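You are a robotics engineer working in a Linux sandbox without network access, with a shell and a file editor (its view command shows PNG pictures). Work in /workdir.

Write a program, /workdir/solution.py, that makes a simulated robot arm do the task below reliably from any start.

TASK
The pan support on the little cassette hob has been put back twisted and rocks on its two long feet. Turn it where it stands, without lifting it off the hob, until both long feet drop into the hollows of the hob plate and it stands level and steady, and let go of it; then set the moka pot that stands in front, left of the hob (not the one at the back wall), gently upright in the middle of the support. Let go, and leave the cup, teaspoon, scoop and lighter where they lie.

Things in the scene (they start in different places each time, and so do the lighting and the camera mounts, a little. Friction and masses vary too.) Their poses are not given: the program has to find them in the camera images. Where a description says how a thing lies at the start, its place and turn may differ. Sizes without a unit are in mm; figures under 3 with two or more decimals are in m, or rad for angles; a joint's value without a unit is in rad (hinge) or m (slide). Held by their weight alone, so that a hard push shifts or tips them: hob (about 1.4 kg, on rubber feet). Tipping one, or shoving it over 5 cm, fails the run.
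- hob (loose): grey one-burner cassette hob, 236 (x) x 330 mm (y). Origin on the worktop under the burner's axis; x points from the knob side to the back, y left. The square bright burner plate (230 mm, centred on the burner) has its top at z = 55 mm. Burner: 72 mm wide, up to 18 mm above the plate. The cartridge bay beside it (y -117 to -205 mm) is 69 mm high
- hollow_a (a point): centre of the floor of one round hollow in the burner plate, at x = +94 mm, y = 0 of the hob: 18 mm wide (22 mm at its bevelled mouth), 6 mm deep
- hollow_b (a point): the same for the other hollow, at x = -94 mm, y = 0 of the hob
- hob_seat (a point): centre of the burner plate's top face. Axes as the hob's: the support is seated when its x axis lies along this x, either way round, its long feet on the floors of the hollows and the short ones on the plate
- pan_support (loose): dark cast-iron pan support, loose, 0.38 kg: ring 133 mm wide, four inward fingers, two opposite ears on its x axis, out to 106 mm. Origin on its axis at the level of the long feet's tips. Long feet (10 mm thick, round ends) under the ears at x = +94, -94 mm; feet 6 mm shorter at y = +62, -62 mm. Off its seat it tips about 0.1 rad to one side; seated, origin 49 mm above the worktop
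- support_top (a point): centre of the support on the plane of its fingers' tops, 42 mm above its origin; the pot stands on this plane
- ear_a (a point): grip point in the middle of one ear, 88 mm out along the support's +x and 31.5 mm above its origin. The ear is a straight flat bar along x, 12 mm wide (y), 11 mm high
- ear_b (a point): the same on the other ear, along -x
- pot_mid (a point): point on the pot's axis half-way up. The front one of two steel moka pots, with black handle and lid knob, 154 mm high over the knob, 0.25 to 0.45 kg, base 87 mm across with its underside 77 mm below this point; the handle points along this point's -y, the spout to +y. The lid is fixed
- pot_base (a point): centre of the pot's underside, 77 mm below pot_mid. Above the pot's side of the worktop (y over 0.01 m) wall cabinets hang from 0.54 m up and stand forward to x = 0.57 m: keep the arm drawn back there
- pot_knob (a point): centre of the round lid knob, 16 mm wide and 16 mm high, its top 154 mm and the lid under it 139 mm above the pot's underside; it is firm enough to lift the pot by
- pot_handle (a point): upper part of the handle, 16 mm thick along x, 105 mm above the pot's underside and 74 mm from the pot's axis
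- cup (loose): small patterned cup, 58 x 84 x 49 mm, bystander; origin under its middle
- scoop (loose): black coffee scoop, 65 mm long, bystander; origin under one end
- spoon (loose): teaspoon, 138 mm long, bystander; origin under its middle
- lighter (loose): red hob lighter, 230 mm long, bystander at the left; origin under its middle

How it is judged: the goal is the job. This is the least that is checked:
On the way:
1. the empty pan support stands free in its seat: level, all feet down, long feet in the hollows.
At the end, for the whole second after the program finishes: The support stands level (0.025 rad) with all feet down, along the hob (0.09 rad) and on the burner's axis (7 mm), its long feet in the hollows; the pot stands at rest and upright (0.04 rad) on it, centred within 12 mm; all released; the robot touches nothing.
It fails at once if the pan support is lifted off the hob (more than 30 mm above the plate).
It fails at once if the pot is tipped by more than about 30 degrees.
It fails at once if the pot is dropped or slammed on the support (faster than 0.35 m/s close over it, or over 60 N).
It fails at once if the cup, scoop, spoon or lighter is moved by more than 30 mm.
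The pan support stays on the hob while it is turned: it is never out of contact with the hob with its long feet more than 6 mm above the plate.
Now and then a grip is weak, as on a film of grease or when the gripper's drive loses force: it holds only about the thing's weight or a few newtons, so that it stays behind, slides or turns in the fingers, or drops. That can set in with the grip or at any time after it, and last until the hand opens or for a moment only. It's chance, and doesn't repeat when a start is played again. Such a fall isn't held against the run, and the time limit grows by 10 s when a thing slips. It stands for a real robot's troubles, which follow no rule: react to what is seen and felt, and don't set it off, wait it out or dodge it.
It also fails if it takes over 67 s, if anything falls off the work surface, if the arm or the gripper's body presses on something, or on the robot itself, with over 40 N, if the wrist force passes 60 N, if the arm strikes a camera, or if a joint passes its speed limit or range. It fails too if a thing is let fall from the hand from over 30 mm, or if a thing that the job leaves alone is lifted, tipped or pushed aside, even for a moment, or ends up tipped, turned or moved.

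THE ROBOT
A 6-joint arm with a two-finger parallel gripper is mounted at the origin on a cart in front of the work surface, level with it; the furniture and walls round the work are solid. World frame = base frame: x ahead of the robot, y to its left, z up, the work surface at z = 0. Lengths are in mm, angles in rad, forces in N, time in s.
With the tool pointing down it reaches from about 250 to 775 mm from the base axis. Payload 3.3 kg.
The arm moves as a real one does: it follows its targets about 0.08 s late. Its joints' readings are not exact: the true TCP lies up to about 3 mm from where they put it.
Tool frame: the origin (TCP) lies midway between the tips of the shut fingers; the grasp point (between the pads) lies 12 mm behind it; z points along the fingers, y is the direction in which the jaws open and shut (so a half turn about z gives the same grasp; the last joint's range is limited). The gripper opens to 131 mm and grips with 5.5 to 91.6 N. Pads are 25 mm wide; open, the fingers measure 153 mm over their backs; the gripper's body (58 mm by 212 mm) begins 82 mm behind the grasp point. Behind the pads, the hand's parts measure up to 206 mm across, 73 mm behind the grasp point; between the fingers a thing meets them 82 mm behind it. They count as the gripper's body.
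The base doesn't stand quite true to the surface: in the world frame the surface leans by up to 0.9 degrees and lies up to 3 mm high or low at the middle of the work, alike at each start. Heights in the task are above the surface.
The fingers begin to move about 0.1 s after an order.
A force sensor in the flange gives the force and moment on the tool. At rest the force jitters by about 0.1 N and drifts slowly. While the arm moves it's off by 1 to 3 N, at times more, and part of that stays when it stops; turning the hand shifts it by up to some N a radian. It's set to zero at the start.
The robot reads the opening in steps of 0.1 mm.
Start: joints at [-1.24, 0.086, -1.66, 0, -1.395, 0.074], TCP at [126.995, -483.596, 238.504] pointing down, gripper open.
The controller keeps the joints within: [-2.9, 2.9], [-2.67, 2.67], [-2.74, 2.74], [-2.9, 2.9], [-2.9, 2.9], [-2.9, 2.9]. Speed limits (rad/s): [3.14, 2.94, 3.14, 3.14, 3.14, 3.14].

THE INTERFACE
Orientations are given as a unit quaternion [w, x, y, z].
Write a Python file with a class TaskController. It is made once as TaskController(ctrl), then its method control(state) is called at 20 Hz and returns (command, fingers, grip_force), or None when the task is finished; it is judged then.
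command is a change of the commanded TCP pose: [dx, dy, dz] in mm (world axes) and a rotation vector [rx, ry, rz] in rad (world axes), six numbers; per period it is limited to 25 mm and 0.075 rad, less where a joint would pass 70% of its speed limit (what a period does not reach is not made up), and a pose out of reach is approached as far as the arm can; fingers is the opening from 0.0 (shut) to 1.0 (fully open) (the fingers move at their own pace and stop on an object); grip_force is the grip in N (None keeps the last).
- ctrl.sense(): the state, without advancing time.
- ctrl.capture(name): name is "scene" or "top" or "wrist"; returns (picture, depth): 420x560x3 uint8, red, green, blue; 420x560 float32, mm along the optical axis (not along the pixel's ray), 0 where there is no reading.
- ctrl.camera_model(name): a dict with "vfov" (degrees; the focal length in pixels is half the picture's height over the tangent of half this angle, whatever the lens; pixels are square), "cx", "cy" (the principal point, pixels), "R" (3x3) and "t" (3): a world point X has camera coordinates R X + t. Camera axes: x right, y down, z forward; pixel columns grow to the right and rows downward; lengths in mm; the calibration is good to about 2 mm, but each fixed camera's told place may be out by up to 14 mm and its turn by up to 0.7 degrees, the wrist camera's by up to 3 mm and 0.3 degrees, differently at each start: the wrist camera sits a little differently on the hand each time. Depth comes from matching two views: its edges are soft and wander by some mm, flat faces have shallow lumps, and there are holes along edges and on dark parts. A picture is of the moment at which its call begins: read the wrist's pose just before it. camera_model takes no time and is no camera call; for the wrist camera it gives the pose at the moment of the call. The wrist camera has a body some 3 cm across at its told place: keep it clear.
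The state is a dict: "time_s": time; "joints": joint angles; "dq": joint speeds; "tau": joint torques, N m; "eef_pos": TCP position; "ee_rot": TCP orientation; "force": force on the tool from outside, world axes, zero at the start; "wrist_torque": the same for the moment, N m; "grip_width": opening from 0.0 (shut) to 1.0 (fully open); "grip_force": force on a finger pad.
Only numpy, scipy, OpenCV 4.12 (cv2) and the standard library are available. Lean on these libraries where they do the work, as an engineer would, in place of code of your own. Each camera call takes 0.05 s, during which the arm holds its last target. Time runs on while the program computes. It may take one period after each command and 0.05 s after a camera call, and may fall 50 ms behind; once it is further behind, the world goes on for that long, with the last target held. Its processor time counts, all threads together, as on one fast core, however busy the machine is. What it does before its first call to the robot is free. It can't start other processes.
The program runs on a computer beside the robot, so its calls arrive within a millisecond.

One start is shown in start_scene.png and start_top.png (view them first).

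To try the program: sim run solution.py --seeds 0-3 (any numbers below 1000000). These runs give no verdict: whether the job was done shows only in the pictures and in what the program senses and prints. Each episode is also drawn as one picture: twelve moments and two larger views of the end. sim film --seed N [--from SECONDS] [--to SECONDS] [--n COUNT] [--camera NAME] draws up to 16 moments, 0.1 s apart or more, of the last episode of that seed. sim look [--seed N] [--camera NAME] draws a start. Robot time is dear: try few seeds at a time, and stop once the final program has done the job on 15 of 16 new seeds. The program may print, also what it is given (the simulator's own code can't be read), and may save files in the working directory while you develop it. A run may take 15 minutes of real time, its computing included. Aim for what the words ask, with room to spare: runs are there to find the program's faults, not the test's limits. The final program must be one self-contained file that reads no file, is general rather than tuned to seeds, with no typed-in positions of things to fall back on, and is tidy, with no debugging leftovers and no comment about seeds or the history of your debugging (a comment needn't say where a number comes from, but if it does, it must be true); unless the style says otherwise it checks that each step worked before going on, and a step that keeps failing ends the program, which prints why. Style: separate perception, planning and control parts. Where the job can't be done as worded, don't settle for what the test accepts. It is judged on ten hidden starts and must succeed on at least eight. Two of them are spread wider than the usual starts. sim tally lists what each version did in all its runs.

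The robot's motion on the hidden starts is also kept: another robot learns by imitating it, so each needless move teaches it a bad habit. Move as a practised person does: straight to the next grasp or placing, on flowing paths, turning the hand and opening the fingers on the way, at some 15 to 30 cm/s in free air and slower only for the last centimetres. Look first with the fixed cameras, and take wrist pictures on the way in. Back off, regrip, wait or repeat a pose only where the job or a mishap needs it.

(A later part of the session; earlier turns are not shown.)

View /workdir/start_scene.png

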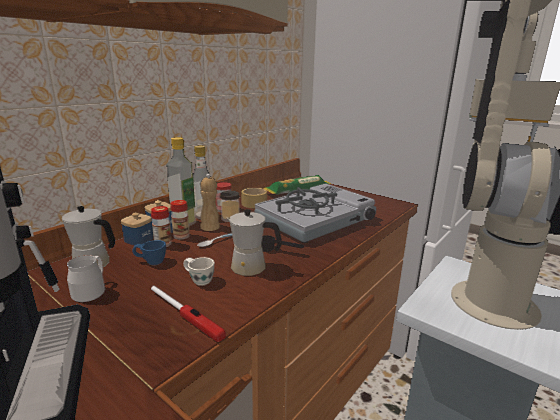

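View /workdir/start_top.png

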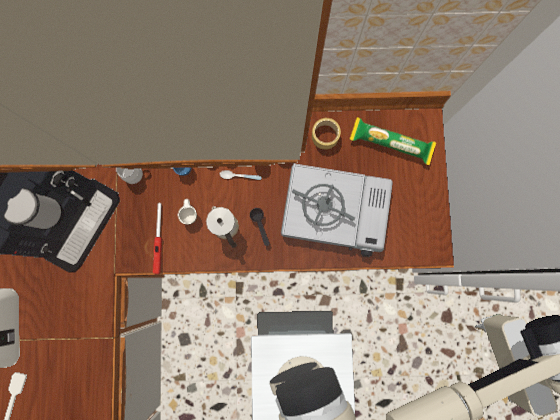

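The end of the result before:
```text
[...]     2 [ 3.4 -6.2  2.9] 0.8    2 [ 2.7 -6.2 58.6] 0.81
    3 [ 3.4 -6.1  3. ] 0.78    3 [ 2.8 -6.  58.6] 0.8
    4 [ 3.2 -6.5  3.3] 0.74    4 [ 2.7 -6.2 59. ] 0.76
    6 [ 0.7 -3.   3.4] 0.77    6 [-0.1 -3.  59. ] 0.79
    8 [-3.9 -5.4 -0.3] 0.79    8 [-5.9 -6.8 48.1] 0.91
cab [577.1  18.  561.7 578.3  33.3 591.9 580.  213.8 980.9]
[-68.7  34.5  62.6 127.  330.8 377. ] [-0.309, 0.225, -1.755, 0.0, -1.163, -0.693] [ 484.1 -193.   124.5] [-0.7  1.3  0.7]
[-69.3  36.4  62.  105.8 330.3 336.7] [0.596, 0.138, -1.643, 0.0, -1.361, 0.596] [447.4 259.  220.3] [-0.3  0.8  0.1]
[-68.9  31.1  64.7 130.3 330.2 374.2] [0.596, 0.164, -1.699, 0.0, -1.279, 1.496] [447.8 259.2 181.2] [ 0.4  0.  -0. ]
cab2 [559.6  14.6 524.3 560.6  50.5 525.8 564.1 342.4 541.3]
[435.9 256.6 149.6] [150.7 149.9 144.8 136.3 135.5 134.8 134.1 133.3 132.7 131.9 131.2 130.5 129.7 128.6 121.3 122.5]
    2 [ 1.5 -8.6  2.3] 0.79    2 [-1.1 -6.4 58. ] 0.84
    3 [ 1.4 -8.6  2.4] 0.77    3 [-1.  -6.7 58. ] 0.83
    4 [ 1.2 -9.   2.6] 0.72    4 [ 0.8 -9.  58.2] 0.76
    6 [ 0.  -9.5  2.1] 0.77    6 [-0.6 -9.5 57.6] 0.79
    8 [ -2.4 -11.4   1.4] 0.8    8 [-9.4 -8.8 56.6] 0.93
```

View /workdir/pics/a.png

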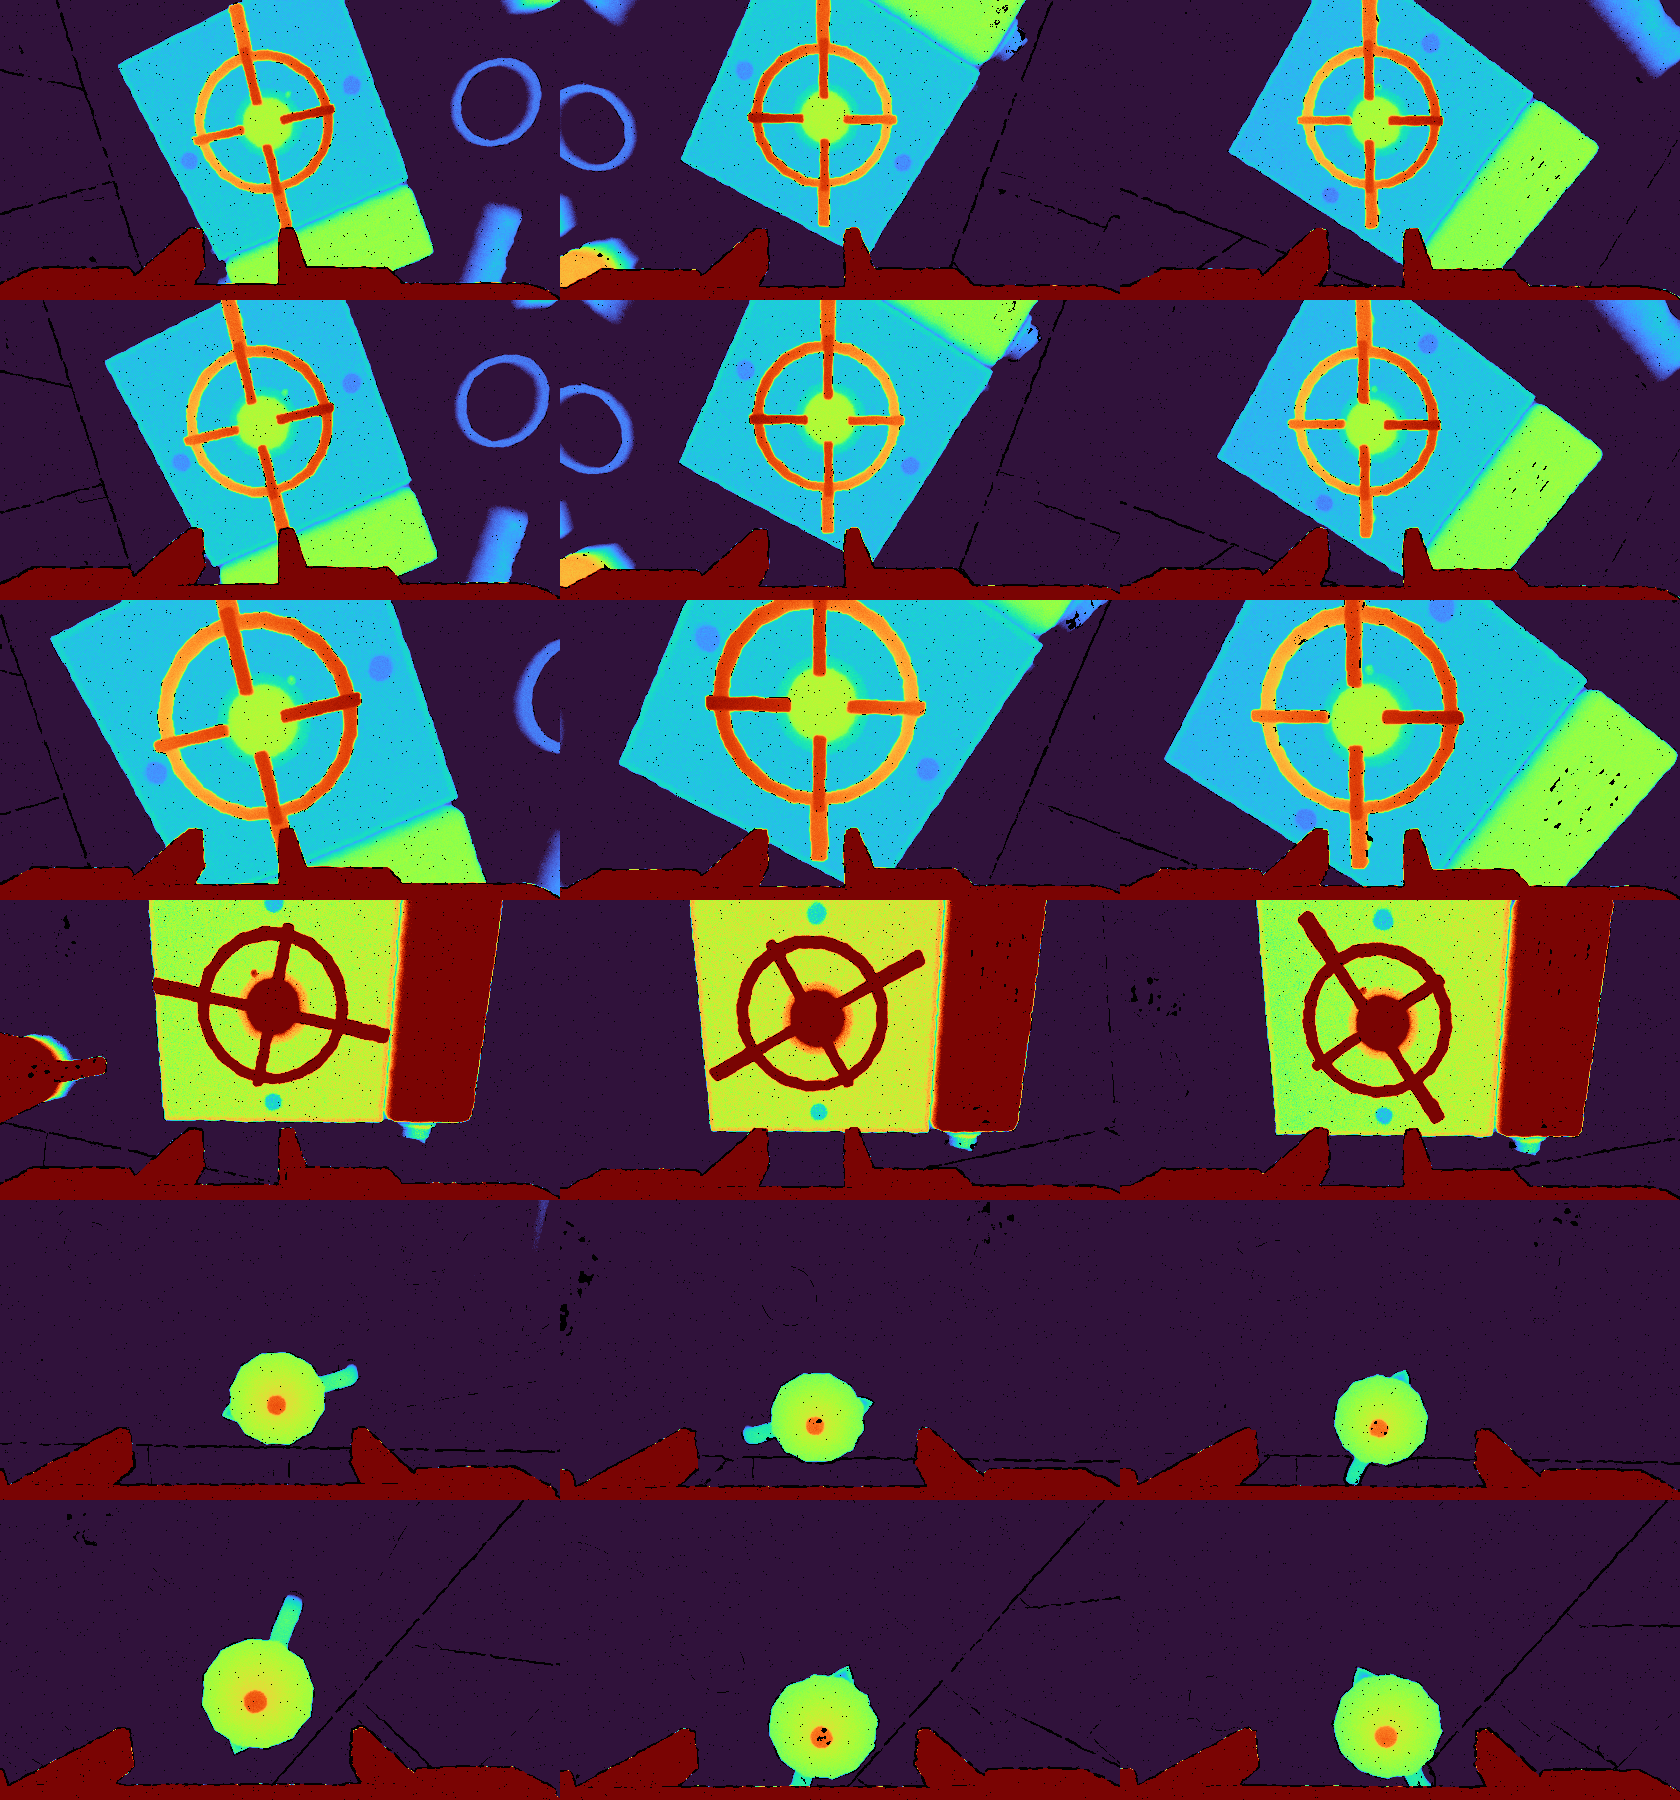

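```bash
cd /workdir; cat > perc.py <<'E'
"""Seat the hob's pan support by turning it, then stand the moka pot on it.

Lengths are in mm, angles in rad, forces in N. A hand pose is the vector
(x, y, z, yaw, lean): the TCP, the heading of the tool's x axis, and how far the
fingers point forward along that heading instead of straight down.
"""
from dataclasses import dataclass
from itertools import product

import cv2
import numpy as np
from scipy import ndimage
from scipy.interpolate import BSpline, interp1d
from scipy.optimize import least_squares
from scipy.spatial.transform import Rotation

PERIOD = 0.05
FULL_OPENING = 131.0
GRASP_DEPTH = 12.0

HOB_SIZE = (236.0, 330.0)
BURNER_OFFSET = 44.0        # from the middle of the hob's outline, along its y
BURNER_HEIGHT = 18.0
PLATE_HEIGHT = 55.0
HOLLOW_X = 94.0
HOLLOW_DEPTH = 6.0

EAR_X, EAR_Z = 88.0, 31.5
EAR_WIDTH = 12.0
SUPPORT_TOP = 42.0

POT_HEIGHT = 154.0
RIM_RADIUS, RIM_HEIGHT = 41.5, 130.0
LID_APEX, LID_SLOPE = 142.0, 0.24

UP = np.array([0.0, 0.0, 1.0])


class StepFailed(Exception):
    """A step of the job could not be done; the message says why."""


def wrap(angle, period=2 * np.pi):
    return (angle + period / 2) % period - period / 2


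def heading(yaw):
    return np.array([np.cos(yaw), np.sin(yaw), 0.0])


def radius(points):
    return np.hypot(points[..., 0], points[..., 1])


@dataclass
class Frame:
    """A rigid body's place in the world."""
    origin: np.ndarray
    axes: np.ndarray

    @classmethod
    def standing(cls, origin, yaw=0.0, normal=UP):
        z = normal / np.linalg.norm(normal)
        y = np.cross(z, heading(yaw))
        y /= np.linalg.norm(y)
        return cls(np.asarray(origin, float), np.column_stack([np.cross(y, z), y, z]))

    @property
    def yaw(self):
        return np.arctan2(self.axes[1, 0], self.axes[0, 0])

    @property
    def normal(self):
        return self.axes[:, 2]

    def tilt_from(self, normal):
        return np.arccos(np.clip(self.normal @ normal, -1, 1))

    def local(self, points):
        return (points - self.origin) @ self.axes

    def world(self, points):
        return np.asarray(points) @ self.axes.T + self.origin

    def nudged(self, shift, turn=(0, 0, 0)):
        return Frame(self.world(shift), self.axes @ Rotation.from_rotvec(turn).as_matrix())


# ------------------------------------------------------------------ perception

def back_project(model, depth):
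    """World point of every pixel."""
    focal = depth.shape[0] / 2 / np.tan(np.radians(model["vfov"]) / 2)
    row, col = np.ogrid[:depth.shape[0], :depth.shape[1]]
    in_camera = np.dstack([(col - model["cx"]) / focal * depth,
                           (row - model["cy"]) / focal * depth, depth])
    return (in_camera - model["t"]) @ model["R"]


def without_hand(points, tool, opening):
    x, y, z = tool.local(points).T
    finger = (abs(x) < 19) & (abs(abs(y) - opening / 2 - 6) < 10) & (z < 6)
    return points[~finger & (z > -75)]


def thinned(points, count):
    return points[::max(1, len(points) // count)]


def fit_plane(points, tolerances, name):
    """Frame on the near-level plane that most of the points lie on."""
    if len(points) < 300:
        raise StepFailed(f"the {name} is not in view")
    points = thinned(points, 3000)
    design = np.c_[points[:, :2], np.ones(len(points))]
    plane = np.array([0, 0, np.median(points[:, 2])])
    for tolerance in tolerances:
        near = abs(design @ plane - points[:, 2]) < tolerance
        plane = np.linalg.lstsq(design[near], points[near, 2], rcond=None)[0]
    return Frame.standing(plane[2] * UP, normal=np.r_[-plane[:2], 1])


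def blobs(mask, width):
    """Connected parts of a mask, with pinholes filled and anything thinner than width cut off."""
    mask = cv2.morphologyEx(mask.astype(np.uint8), cv2.MORPH_CLOSE, np.ones((3, 3)))
    disc = cv2.getStructuringElement(cv2.MORPH_ELLIPSE, (width, width))
    count, labels = cv2.connectedComponents(cv2.morphologyEx(mask, cv2.MORPH_OPEN, disc))
    return [labels == k for k in range(1, count)]


def survey(cloud, valid):
    """Rough frames of the hob, the support and the pot (x along its handle) from the top view."""
    valid = valid & (cloud[..., 0] > 250) & (radius(cloud) < 900)
    worktop = fit_plane(cloud[valid & (abs(cloud[..., 2]) < 35)], (15, 8, 5, 4), "worktop")
    height = (cloud - worktop.origin) @ worktop.normal
    cloud = np.dstack([cloud[..., :2], height])
    points = cloud[valid]
    low = blobs(valid & (abs(height - PLATE_HEIGHT - 20) < 35), 15)
    tall = blobs(ndimage.binary_fill_holes(valid & (abs(height - LID_APEX) < 24)), 9)
    hob = pick_hob([cloud[blob & valid] for blob in low])
    pot = pick_pot([cloud[blob & valid] for blob in tall], hob)
    support = Frame.standing(hob.origin, hob.yaw + ear_direction(hob.local(points)))
    return hob, support, Frame.standing(pot, handle_direction(points - pot))


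def pick_hob(candidates):
    for points in candidates:
        middle, size, angle = cv2.minAreaRect(points[:, :2].astype(np.float32))
        if np.allclose(sorted(size), HOB_SIZE, atol=30):
            yaw = wrap(np.radians(angle) + (size[0] > size[1]) * np.pi / 2, np.pi)
            return Frame.standing([*middle, PLATE_HEIGHT], yaw).nudged([0, BURNER_OFFSET, 0])
    raise StepFailed("the hob is not in the top view")


def pick_pot(candidates, hob):
    """Base centre of the frontmost pot-sized lid left of the hob."""
    found = []
    for points in candidates:
        middle = points.mean(axis=0)
        size = np.percentile(radius(points - middle), 95)
        if abs(size - RIM_RADIUS) < 9 and middle[1] > hob.origin[1]:
            found.append(middle * [1, 1, 0])
    if not found:
        raise StepFailed("the pot is not in the top view")
    return min(found, key=lambda base: base[0])


def handle_direction(points):
    """Heading of the handle among points given from the pot's base centre."""
    handle = points[(abs(radius(points) - 68) < 14) & (abs(points[:, 2] - 115) < 22)]
    if len(handle) < 4:
        raise StepFailed("the pot's handle is not in view")
    x, y, _ = np.median(handle, axis=0)
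    return np.arctan2(y, x)


def ear_direction(points):
    """Heading of the line through the ears among points given in the hob's frame."""
    ears = points[(abs(radius(points) - 90) < 12) & (abs(points[:, 2] - 36) < 14)]
    if len(ears) < 6:
        raise StepFailed("the support's ears are not in view")
    return np.angle(np.sum((ears[:, 0] + 1j * ears[:, 1]) ** 2)) / 2


def on_plate(points, hob):
    """The hob's frame, laid onto the burner plate as this view shows it."""
    local = hob.local(points)
    near = (abs(local[:, :2]).max(axis=1) < 100) & (abs(local[:, 2]) < 14) & (radius(local) > 45)
    plate = fit_plane(points[near], (5, 2.5, 2), "burner plate")
    return Frame.standing(plate.world(plate.local(hob.origin) * [1, 1, 0]), hob.yaw, plate.normal)


def find_disc(points, around, level, diameter):
    """Centre of the round face at a level near a place, or None if too little of it shows."""
    reach = diameter / 2 + 35
    offsets = points[abs(points[:, 2] - level) < 3, :2] - around
    edges = np.arange(-reach, reach, 1.25)
    filled = np.histogram2d(*offsets.T, bins=(edges, edges))[0] > 0
    for blob in sorted(blobs(filled, 5), key=np.sum, reverse=True):
        cells = edges[np.argwhere(blob)] + 0.625
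        centre, size = cv2.minEnclosingCircle(cells.astype(np.float32))
        if abs(2 * size - diameter) < 4:
            return np.r_[np.add(centre, around), 0]
    return None


def locate_hob(points, guess):
    """Frame of the burner plate: placed by the burner, turned by whichever hollows show."""
    hob = on_plate(points, guess)
    burner = find_disc(hob.local(points), (0, 0), BURNER_HEIGHT - 1, 48)
    if burner is None:
        raise StepFailed("the burner is not in view")
    hob = hob.nudged(burner)
    local = hob.local(points)
    back, front = (find_disc(local, (x, 0), -HOLLOW_DEPTH, 19) for x in (HOLLOW_X, -HOLLOW_X))
    seen = [h for h in (back, front) if h is not None and abs(radius(h) - HOLLOW_X) < 3]
    print('hollows',back,front) #DEV
    if not seen:
        return hob
    return hob.nudged(np.zeros(3), UP * np.mean([np.arctan(h[1] / h[0]) for h in seen]))


def box_distance(points, centre, half_size):
    excess = abs(points - centre) - half_size
    return np.linalg.norm(np.maximum(excess, 0), axis=-1) + np.minimum(excess.max(axis=-1), 0)


def support_distance(points):
    """Signed distance to the support's ring, fingers and ears, in its own frame."""
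    folded = np.c_[abs(points[:, :2]), points[:, 2]]
    return np.min([np.hypot(radius(points) - 62, points[:, 2] - EAR_Z) - 4.5,
                   box_distance(folded, (44, 0, 36), (22, 4, 6)),
                   box_distance(folded, (0, 44, 36), (4, 22, 6)),
                   box_distance(folded, (85, 0, EAR_Z), (21, EAR_WIDTH / 2, 5.5))], axis=0)


def locate_support(points, hob):
    """Frame of the pan support, its x axis within a quarter turn of the hob's."""
    local = hob.local(points)
    iron = thinned(points[(radius(local) < 125) & (abs(local[:, 2] - 39) < 15)], 600)
    if len(iron) < 200:
        raise StepFailed("the pan support is not in view")
    support = hob.nudged(np.zeros(3), UP * ear_direction(local))
    for scale in (4.0, 1.0):
        fit = least_squares(lambda p: support_distance(support.nudged(p[:3], p[3:] / 60).local(iron)),
                            np.zeros(6), loss="cauchy", f_scale=scale, x_scale=4, ftol=1e-3, max_nfev=12)
        support = support.nudged(fit.x[:3], fit.x[3:] / 60)
    if np.mean(abs(fit.fun) < 2.5) < 0.75:
        raise StepFailed("what lies on the hob does not match the pan support")
    return support


def outline(points, sectors=48):
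    """Indices of the outermost point in each direction from the z axis."""
    sector = (np.arctan2(points[:, 1], points[:, 0]) % (2 * np.pi) * sectors / (2 * np.pi)).astype(int)
    order = np.argsort(-radius(points))
    return order[np.unique(sector[order], return_index=True)[1]]


def locate_pot(points, around):
    """Frame at the base centre of the pot near a place, from its lid's cone and rim."""
    points = points[(radius(points - around) < 85) & (points[:, 2] > RIM_HEIGHT - 20)]
    if len(points) < 400:
        raise StepFailed("no upright pot is in view")
    points = points[points[:, 2] > np.percentile(points[:, 2], 75) - 25]
    middle = cv2.minEnclosingCircle(
        points[points[:, 2] > np.percentile(points[:, 2], 50), :2].astype(np.float32))[0]
    middle = np.median(points[points[:, 2] > np.percentile(points[:, 2], 75), :2], axis=0)
    apex = Frame.standing([*middle, np.median(points[:, 2]) + 30 * LID_SLOPE])

    def off_cone(local):
        return local[:, 2] + LID_SLOPE * radius(local)

    def moved(p):
        return apex.nudged(p[:3], np.r_[p[3:], 0] / 30)

    def misfit(p):
        trial = moved(p)
        return np.r_[off_cone(trial.local(cone)), radius(trial.local(rim)) - RIM_RADIUS]

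    for band in (12, 5, 2.5):
        local = apex.local(points)
        on_lid = (abs(off_cone(local)) < band) & (radius(local) > 12)
        lid, local = points[on_lid], local[on_lid]
        cone = thinned(lid[radius(local) < RIM_RADIUS - 3], 250)
        edge = outline(local)
        rim = lid[edge[abs(radius(local[edge]) - RIM_RADIUS) < band]]
        if len(cone) < 100 or len(rim) < 8:
            raise StepFailed("the pot's lid is not in view")
        apex = moved(least_squares(misfit, np.zeros(5), loss="soft_l1", x_scale=4, ftol=1e-3, max_nfev=10).x)
    print('rim',len(rim),np.median(radius(apex.local(rim))).round(2),off_cone(apex.local(cone)).std().round(2)) #DEV
    return apex.nudged(-LID_APEX * UP)
E
cat > v.py <<'E'
import pickle,glob,time
from perc import *
np.set_printoptions(suppress=True,linewidth=160,precision=3)
def grid(L,n): return np.vstack([np.hstack(L[i:i+n]) for i in range(0,len(L),n)])
for k in range(8):
  for n in('top','top2'):
    m,_,z=pickle.load(open(f'data/g{k}.pkl','rb'))[n]; t=time.process_time(); r=survey(back_project(m,z),z>0); print([(f.origin.round(),round(float(f.yaw),2)) for f in r],round(time.process_time()-t,3))
D=[pickle.load(open(f,'rb')) for f in sorted(glob.glob('data/w_*'))]
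def tool(e): return Frame(e[1]['eef_pos'],Rotation.from_quat(np.roll(e[1]['ee_rot'],-1)).as_matrix())
def pts(e): return without_hand(back_project(e[2],e[4])[e[4]>0],tool(e),e[1]['grip_width']*131)
S=[];Pp=[];H=[]
for d in D:
    h0,s0,p0=survey(back_project(d[0][2],d[0][4]),d[0][4]>0)
    for i in (1,2,3,4,6):
        t=time.process_time();P=pts(d[i]); h=locate_hob(P,h0); t1=time.process_time(); s=locate_support(P,h)
        print(i,h.origin,round(h.yaw,3),'sup',h.local(s.origin),Rotation.from_matrix(h.axes.T@s.axes).as_euler('ZYX'),round(t1-t,3),round(time.process_time()-t1,3))
        if i==4: S.append(s.local(P)); H.append(h.local(P))
    for i in (7,8,10):
        P=pts(d[i]);t=time.process_time();p=locate_pot(P,p0.origin); t=time.process_time()-t; w=fit_plane(P[(abs(P[:,2])<12)&(radius(P-p.origin)<150)],(5,2),'');print(i,p.origin,p.normal,w.local(p.origin)[2],p0.yaw,handle_direction(P-p.origin),t); Pp.append(p.local(P))
def plot(P,a,b,c,lo,hi,off,sc=4):
    im=np.zeros((600,900,3),'u1'); o=np.argsort(c);u=(a[o]*sc+off[0]).astype(int);v=(off[1]-b[o]*sc).astype(int);k=(u>=0)&(u<900)&(v>=0)&(v<600)
    im[off[1]%(10*sc)::10*sc]=60; im[:,off[0]%(10*sc)::10*sc]=60
    im[v[k],u[k]]=cv2.applyColorMap(np.clip((c[o][k]-lo)*255/(hi-lo),0,255).astype('u1')[None],cv2.COLORMAP_TURBO)[0];return im
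S=np.vstack(S);S=S[S[:,2]>22];A=S[abs(S[:,1])<2];B=S[(abs(S[:,0])>15)&(abs(S[:,1])>15)];Pp=np.vstack(Pp);H=np.vstack(H)
e=D[0][8];T=tool(e).local(back_project(e[2],e[4])[e[4]>0]);T=T[T[:,2]<10]
cv2.imwrite('pics/a.png',grid([plot(S,*S.T,22,45,(450,300)),plot(A,A[:,0],A[:,2],A[:,2],22,45,(450,300)),plot(B,radius(B),B[:,2],B[:,2],22,45,(0,560),10),plot(Pp,radius(Pp),Pp[:,2],Pp[:,2],-50,160,(0,640)),plot(H,radius(H),H[:,2],H[:,2],-30,50,(0,420),7),plot(T,T[:,1],-T[:,2],T[:,0],-20,20,(450,520),4)],2))
E
python3 v.py
```

View /workdir/pics/a.png

```text
[(array([ 528., -175.,   55.]), 0.04), (array([ 528., -175.,   55.]), 0.86), (array([481., 199.,   0.]), -1.4)] 0.064
[(array([ 533., -173.,   55.]), 0.01), (array([ 533., -173.,   55.]), 0.85), (array([482., 198.,   0.]), -1.42)] 0.114
[(array([ 562., -159.,   55.]), -0.22), (array([ 562., -159.,   55.]), 0.39), (array([448., 260.,   0.]), 2.68)] 0.111
[(array([ 561., -160.,   55.]), -0.21), (array([ 561., -160.,   55.]), 0.4), (array([448., 259.,   0.]), 2.63)] 0.14
[(array([ 559., -182.,   55.]), -0.26), (array([ 559., -182.,   55.]), -1.3), (array([448., 322.,   0.]), 1.84)] 0.126
[(array([ 558., -183.,   55.]), -0.26), (array([ 558., -183.,   55.]), -1.3), (array([448., 322.,   0.]), 1.85)] 0.131
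[(array([549., -57.,  55.]), 0.21), (array([549., -57.,  55.]), 1.59), (array([433., 170.,   0.]), -1.28)] 0.141
[(array([548., -59.,  55.]), 0.22), (array([548., -59.,  55.]), 1.6), (array([433., 169.,   0.]), -1.25)] 0.146
[(array([ 536., -117.,   55.]), -0.12), (array([ 536., -117.,   55.]), 0.43), (array([463., 263.,   0.]), 2.91)] 0.158
[(array([ 534., -116.,   55.]), -0.11), (array([ 534., -116.,   55.]), 0.44), (array([463., 263.,   0.]), 2.86)] 0.146
[(array([ 540., -173.,   55.]), -0.22), (array([ 540., -173.,   55.]), 0.63), (array([444., 278.,   0.]), -1.69)] 0.142
[(array([ 543., -174.,   55.]), -0.23), (array([ 543., -174.,   55.]), 0.63), (array([445., 277.,   0.]), -1.68)] 0.13
[(array([ 519., -173.,   55.]), -0.08), (array([ 519., -173.,   55.]), 1.14), (array([472., 201.,   0.]), 0.76)] 0.143
[(array([ 517., -174.,   55.]), -0.07), (array([ 517., -174.,   55.]), 1.14), (array([473., 201.,   0.]), 0.79)] 0.143
[(array([ 558., -133.,   55.]), -0.15), (array([ 558., -133.,   55.]), -0.99), (array([436., 276.,   0.]), -2.85)] 0.139
[(array([ 557., -132.,   55.]), -0.16), (array([ 557., -132.,   55.]), -1.0), (array([437., 275.,   0.]), -2.85)] 0.149
hollows None [-93.812   0.5     0.   ]
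1 [555.751 -72.657  58.929] 0.202 sup [-3.082  1.838  1.842] [ 1.381 -0.03  -0.043] 0.158 0.143
hollows [94.433  0.852  0.   ] [-94.125  -0.125   0.   ]
2 [554.621 -73.188  58.821] 0.212 sup [-1.819 -0.326 -0.799] [ 1.372  0.001 -0.092] 0.159 0.095
hollows [94.534  0.86   0.   ] [-93.582   0.065   0.   ]
3 [554.288 -73.229  58.858] 0.211 sup [-1.248 -0.483 -0.792] [ 1.375  0.001 -0.094] 0.144 0.096
hollows [94.227  0.93   0.   ] [-94.125  -0.75    0.   ]
4 [554.563 -73.551  58.951] 0.216 sup [-1.725 -0.957 -0.771] [ 1.367  0.001 -0.091] 0.143 0.142
hollows [93.25   1.125  0.   ] [-94.75  -0.75   0.  ]
6 [554.897 -71.494  58.148] 0.217 sup [-1.652 -0.564 -0.867] [ 1.366  0.001 -0.092] 0.143 0.095
rim 40 40.82 0.69
7 [440.504 151.778  -0.447] [0.006 0.009 1.   ] -0.997155719042661 -1.28113121101209 -1.2498984625737912 0.06337928000000037
rim 43 40.64 0.65
8 [440.173 151.847  -0.886] [0.004 0.005 1.   ] -0.8850886636340787 -1.28113121101209 -1.2456799260482616 0.05416888999999969
rim 41 40.86 0.63
10 [441.836 150.99   -0.842] [0.004 0.008 1.   ] -0.9092339204119532 -1.28113121101209 -1.260067259740925 0.06270651999999988
hollows [94.449  1.396  0.   ] [-94.723  -0.071   0.   ]
1 [ 556.458 -178.32    59.278] -0.25 sup [ 1.545  3.81  -0.627] [-1.066 -0.001  0.092] 0.141 0.095
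hollows [94.237  0.632  0.   ] [-94.75   -0.125   0.   ]
2 [ 554.473 -177.772   58.848] -0.254 sup [ 2.309  3.289 -0.659] [-1.065  0.001  0.09 ] 0.129 0.093
hollows [94.5    0.857  0.   ] [-95.625   0.125   0.   ]
3 [ 554.776 -178.156   58.91 ] -0.254 sup [ 2.085  3.372 -0.707] [-1.07   0.     0.091] 0.129 0.097
hollows [94.917  0.812  0.   ] [-94.125  -0.125   0.   ]
4 [ 553.938 -178.439   59.25 ] -0.253 sup [ 2.242  3.427 -0.569] [-1.068  0.001  0.093] 0.142 0.08
hollows [94.635  0.373  0.   ] [-94.577  -0.657   0.   ]
6 [ 554.726 -178.425   59.072] -0.253 sup [ 2.215  3.078 -0.653] [-1.071  0.001  0.092] 0.147 0.091
rim 28 41.63 0.69
7 [437.011 321.946  -1.69 ] [0.013 0.005 1.   ] -0.27176284981956417 1.8410736257248315 1.8092769260679997 0.04929216000000025
rim 43 40.83 0.72
8 [437.372 321.215  -2.875] [0.009 0.004 1.   ] -0.4983750444328557 1.8410736257248315 1.8149689646708544 0.05001759999999944
rim 45 41.07 0.68
10 [438.303 321.757  -2.734] [0.001 0.006 1.   ] -0.4792220968065433 1.8410736257248315 1.751722690296627 0.06238828000000041
hollows None [-94.125  -0.125   0.   ]
1 [ 552.585 -161.194   58.179] -0.218 sup [ 1.072  1.545 -0.634] [ 0.587 -0.002 -0.09 ] 0.142 0.11
hollows [95.108 -0.475  0.   ] [-94.636   0.5     0.   ]
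2 [ 552.112 -161.757   58.115] -0.224 sup [ 0.509  2.111 -0.715] [ 0.6   -0.001 -0.09 ] 0.113 0.094
hollows [95.598 -0.262  0.   ] [-95.375  -0.839   0.   ]
3 [ 552.119 -161.42    58.123] -0.216 sup [ 0.458  1.991 -0.718] [ 0.587 -0.    -0.09 ] 0.143 0.096
hollows [93.875 -1.375  0.   ] [-94.449  -0.912   0.   ]
4 [ 551.513 -161.307   58.414] -0.222 sup [ 0.668  0.883 -0.668] [ 0.594 -0.    -0.091] 0.128 0.11
hollows [94.632  0.105  0.   ] [-93.923   0.883   0.   ]
6 [ 550.605 -161.311   57.84 ] -0.223 sup [ 0.806  1.953 -0.689] [ 0.603  0.    -0.092] 0.174 0.083
rim 37 40.94 0.75
7 [436.681 255.27   -3.31 ] [0.    0.009 1.   ] -0.6895347420145892 2.6846297857641748 2.7104121521703846 0.07735389999999853
rim 43 40.71 0.63
8 [434.5   253.825  -3.321] [0.007 0.014 1.   ] -0.6055269882360734 2.6846297857641748 2.6398151113068256 0.061660019999999705
rim 42 40.83 0.59
10 [434.887 255.778  -3.27 ] [0.004 0.008 1.   ] -0.7505875207890471 2.6846297857641748 2.740973492229869 0.06207172999999955
```

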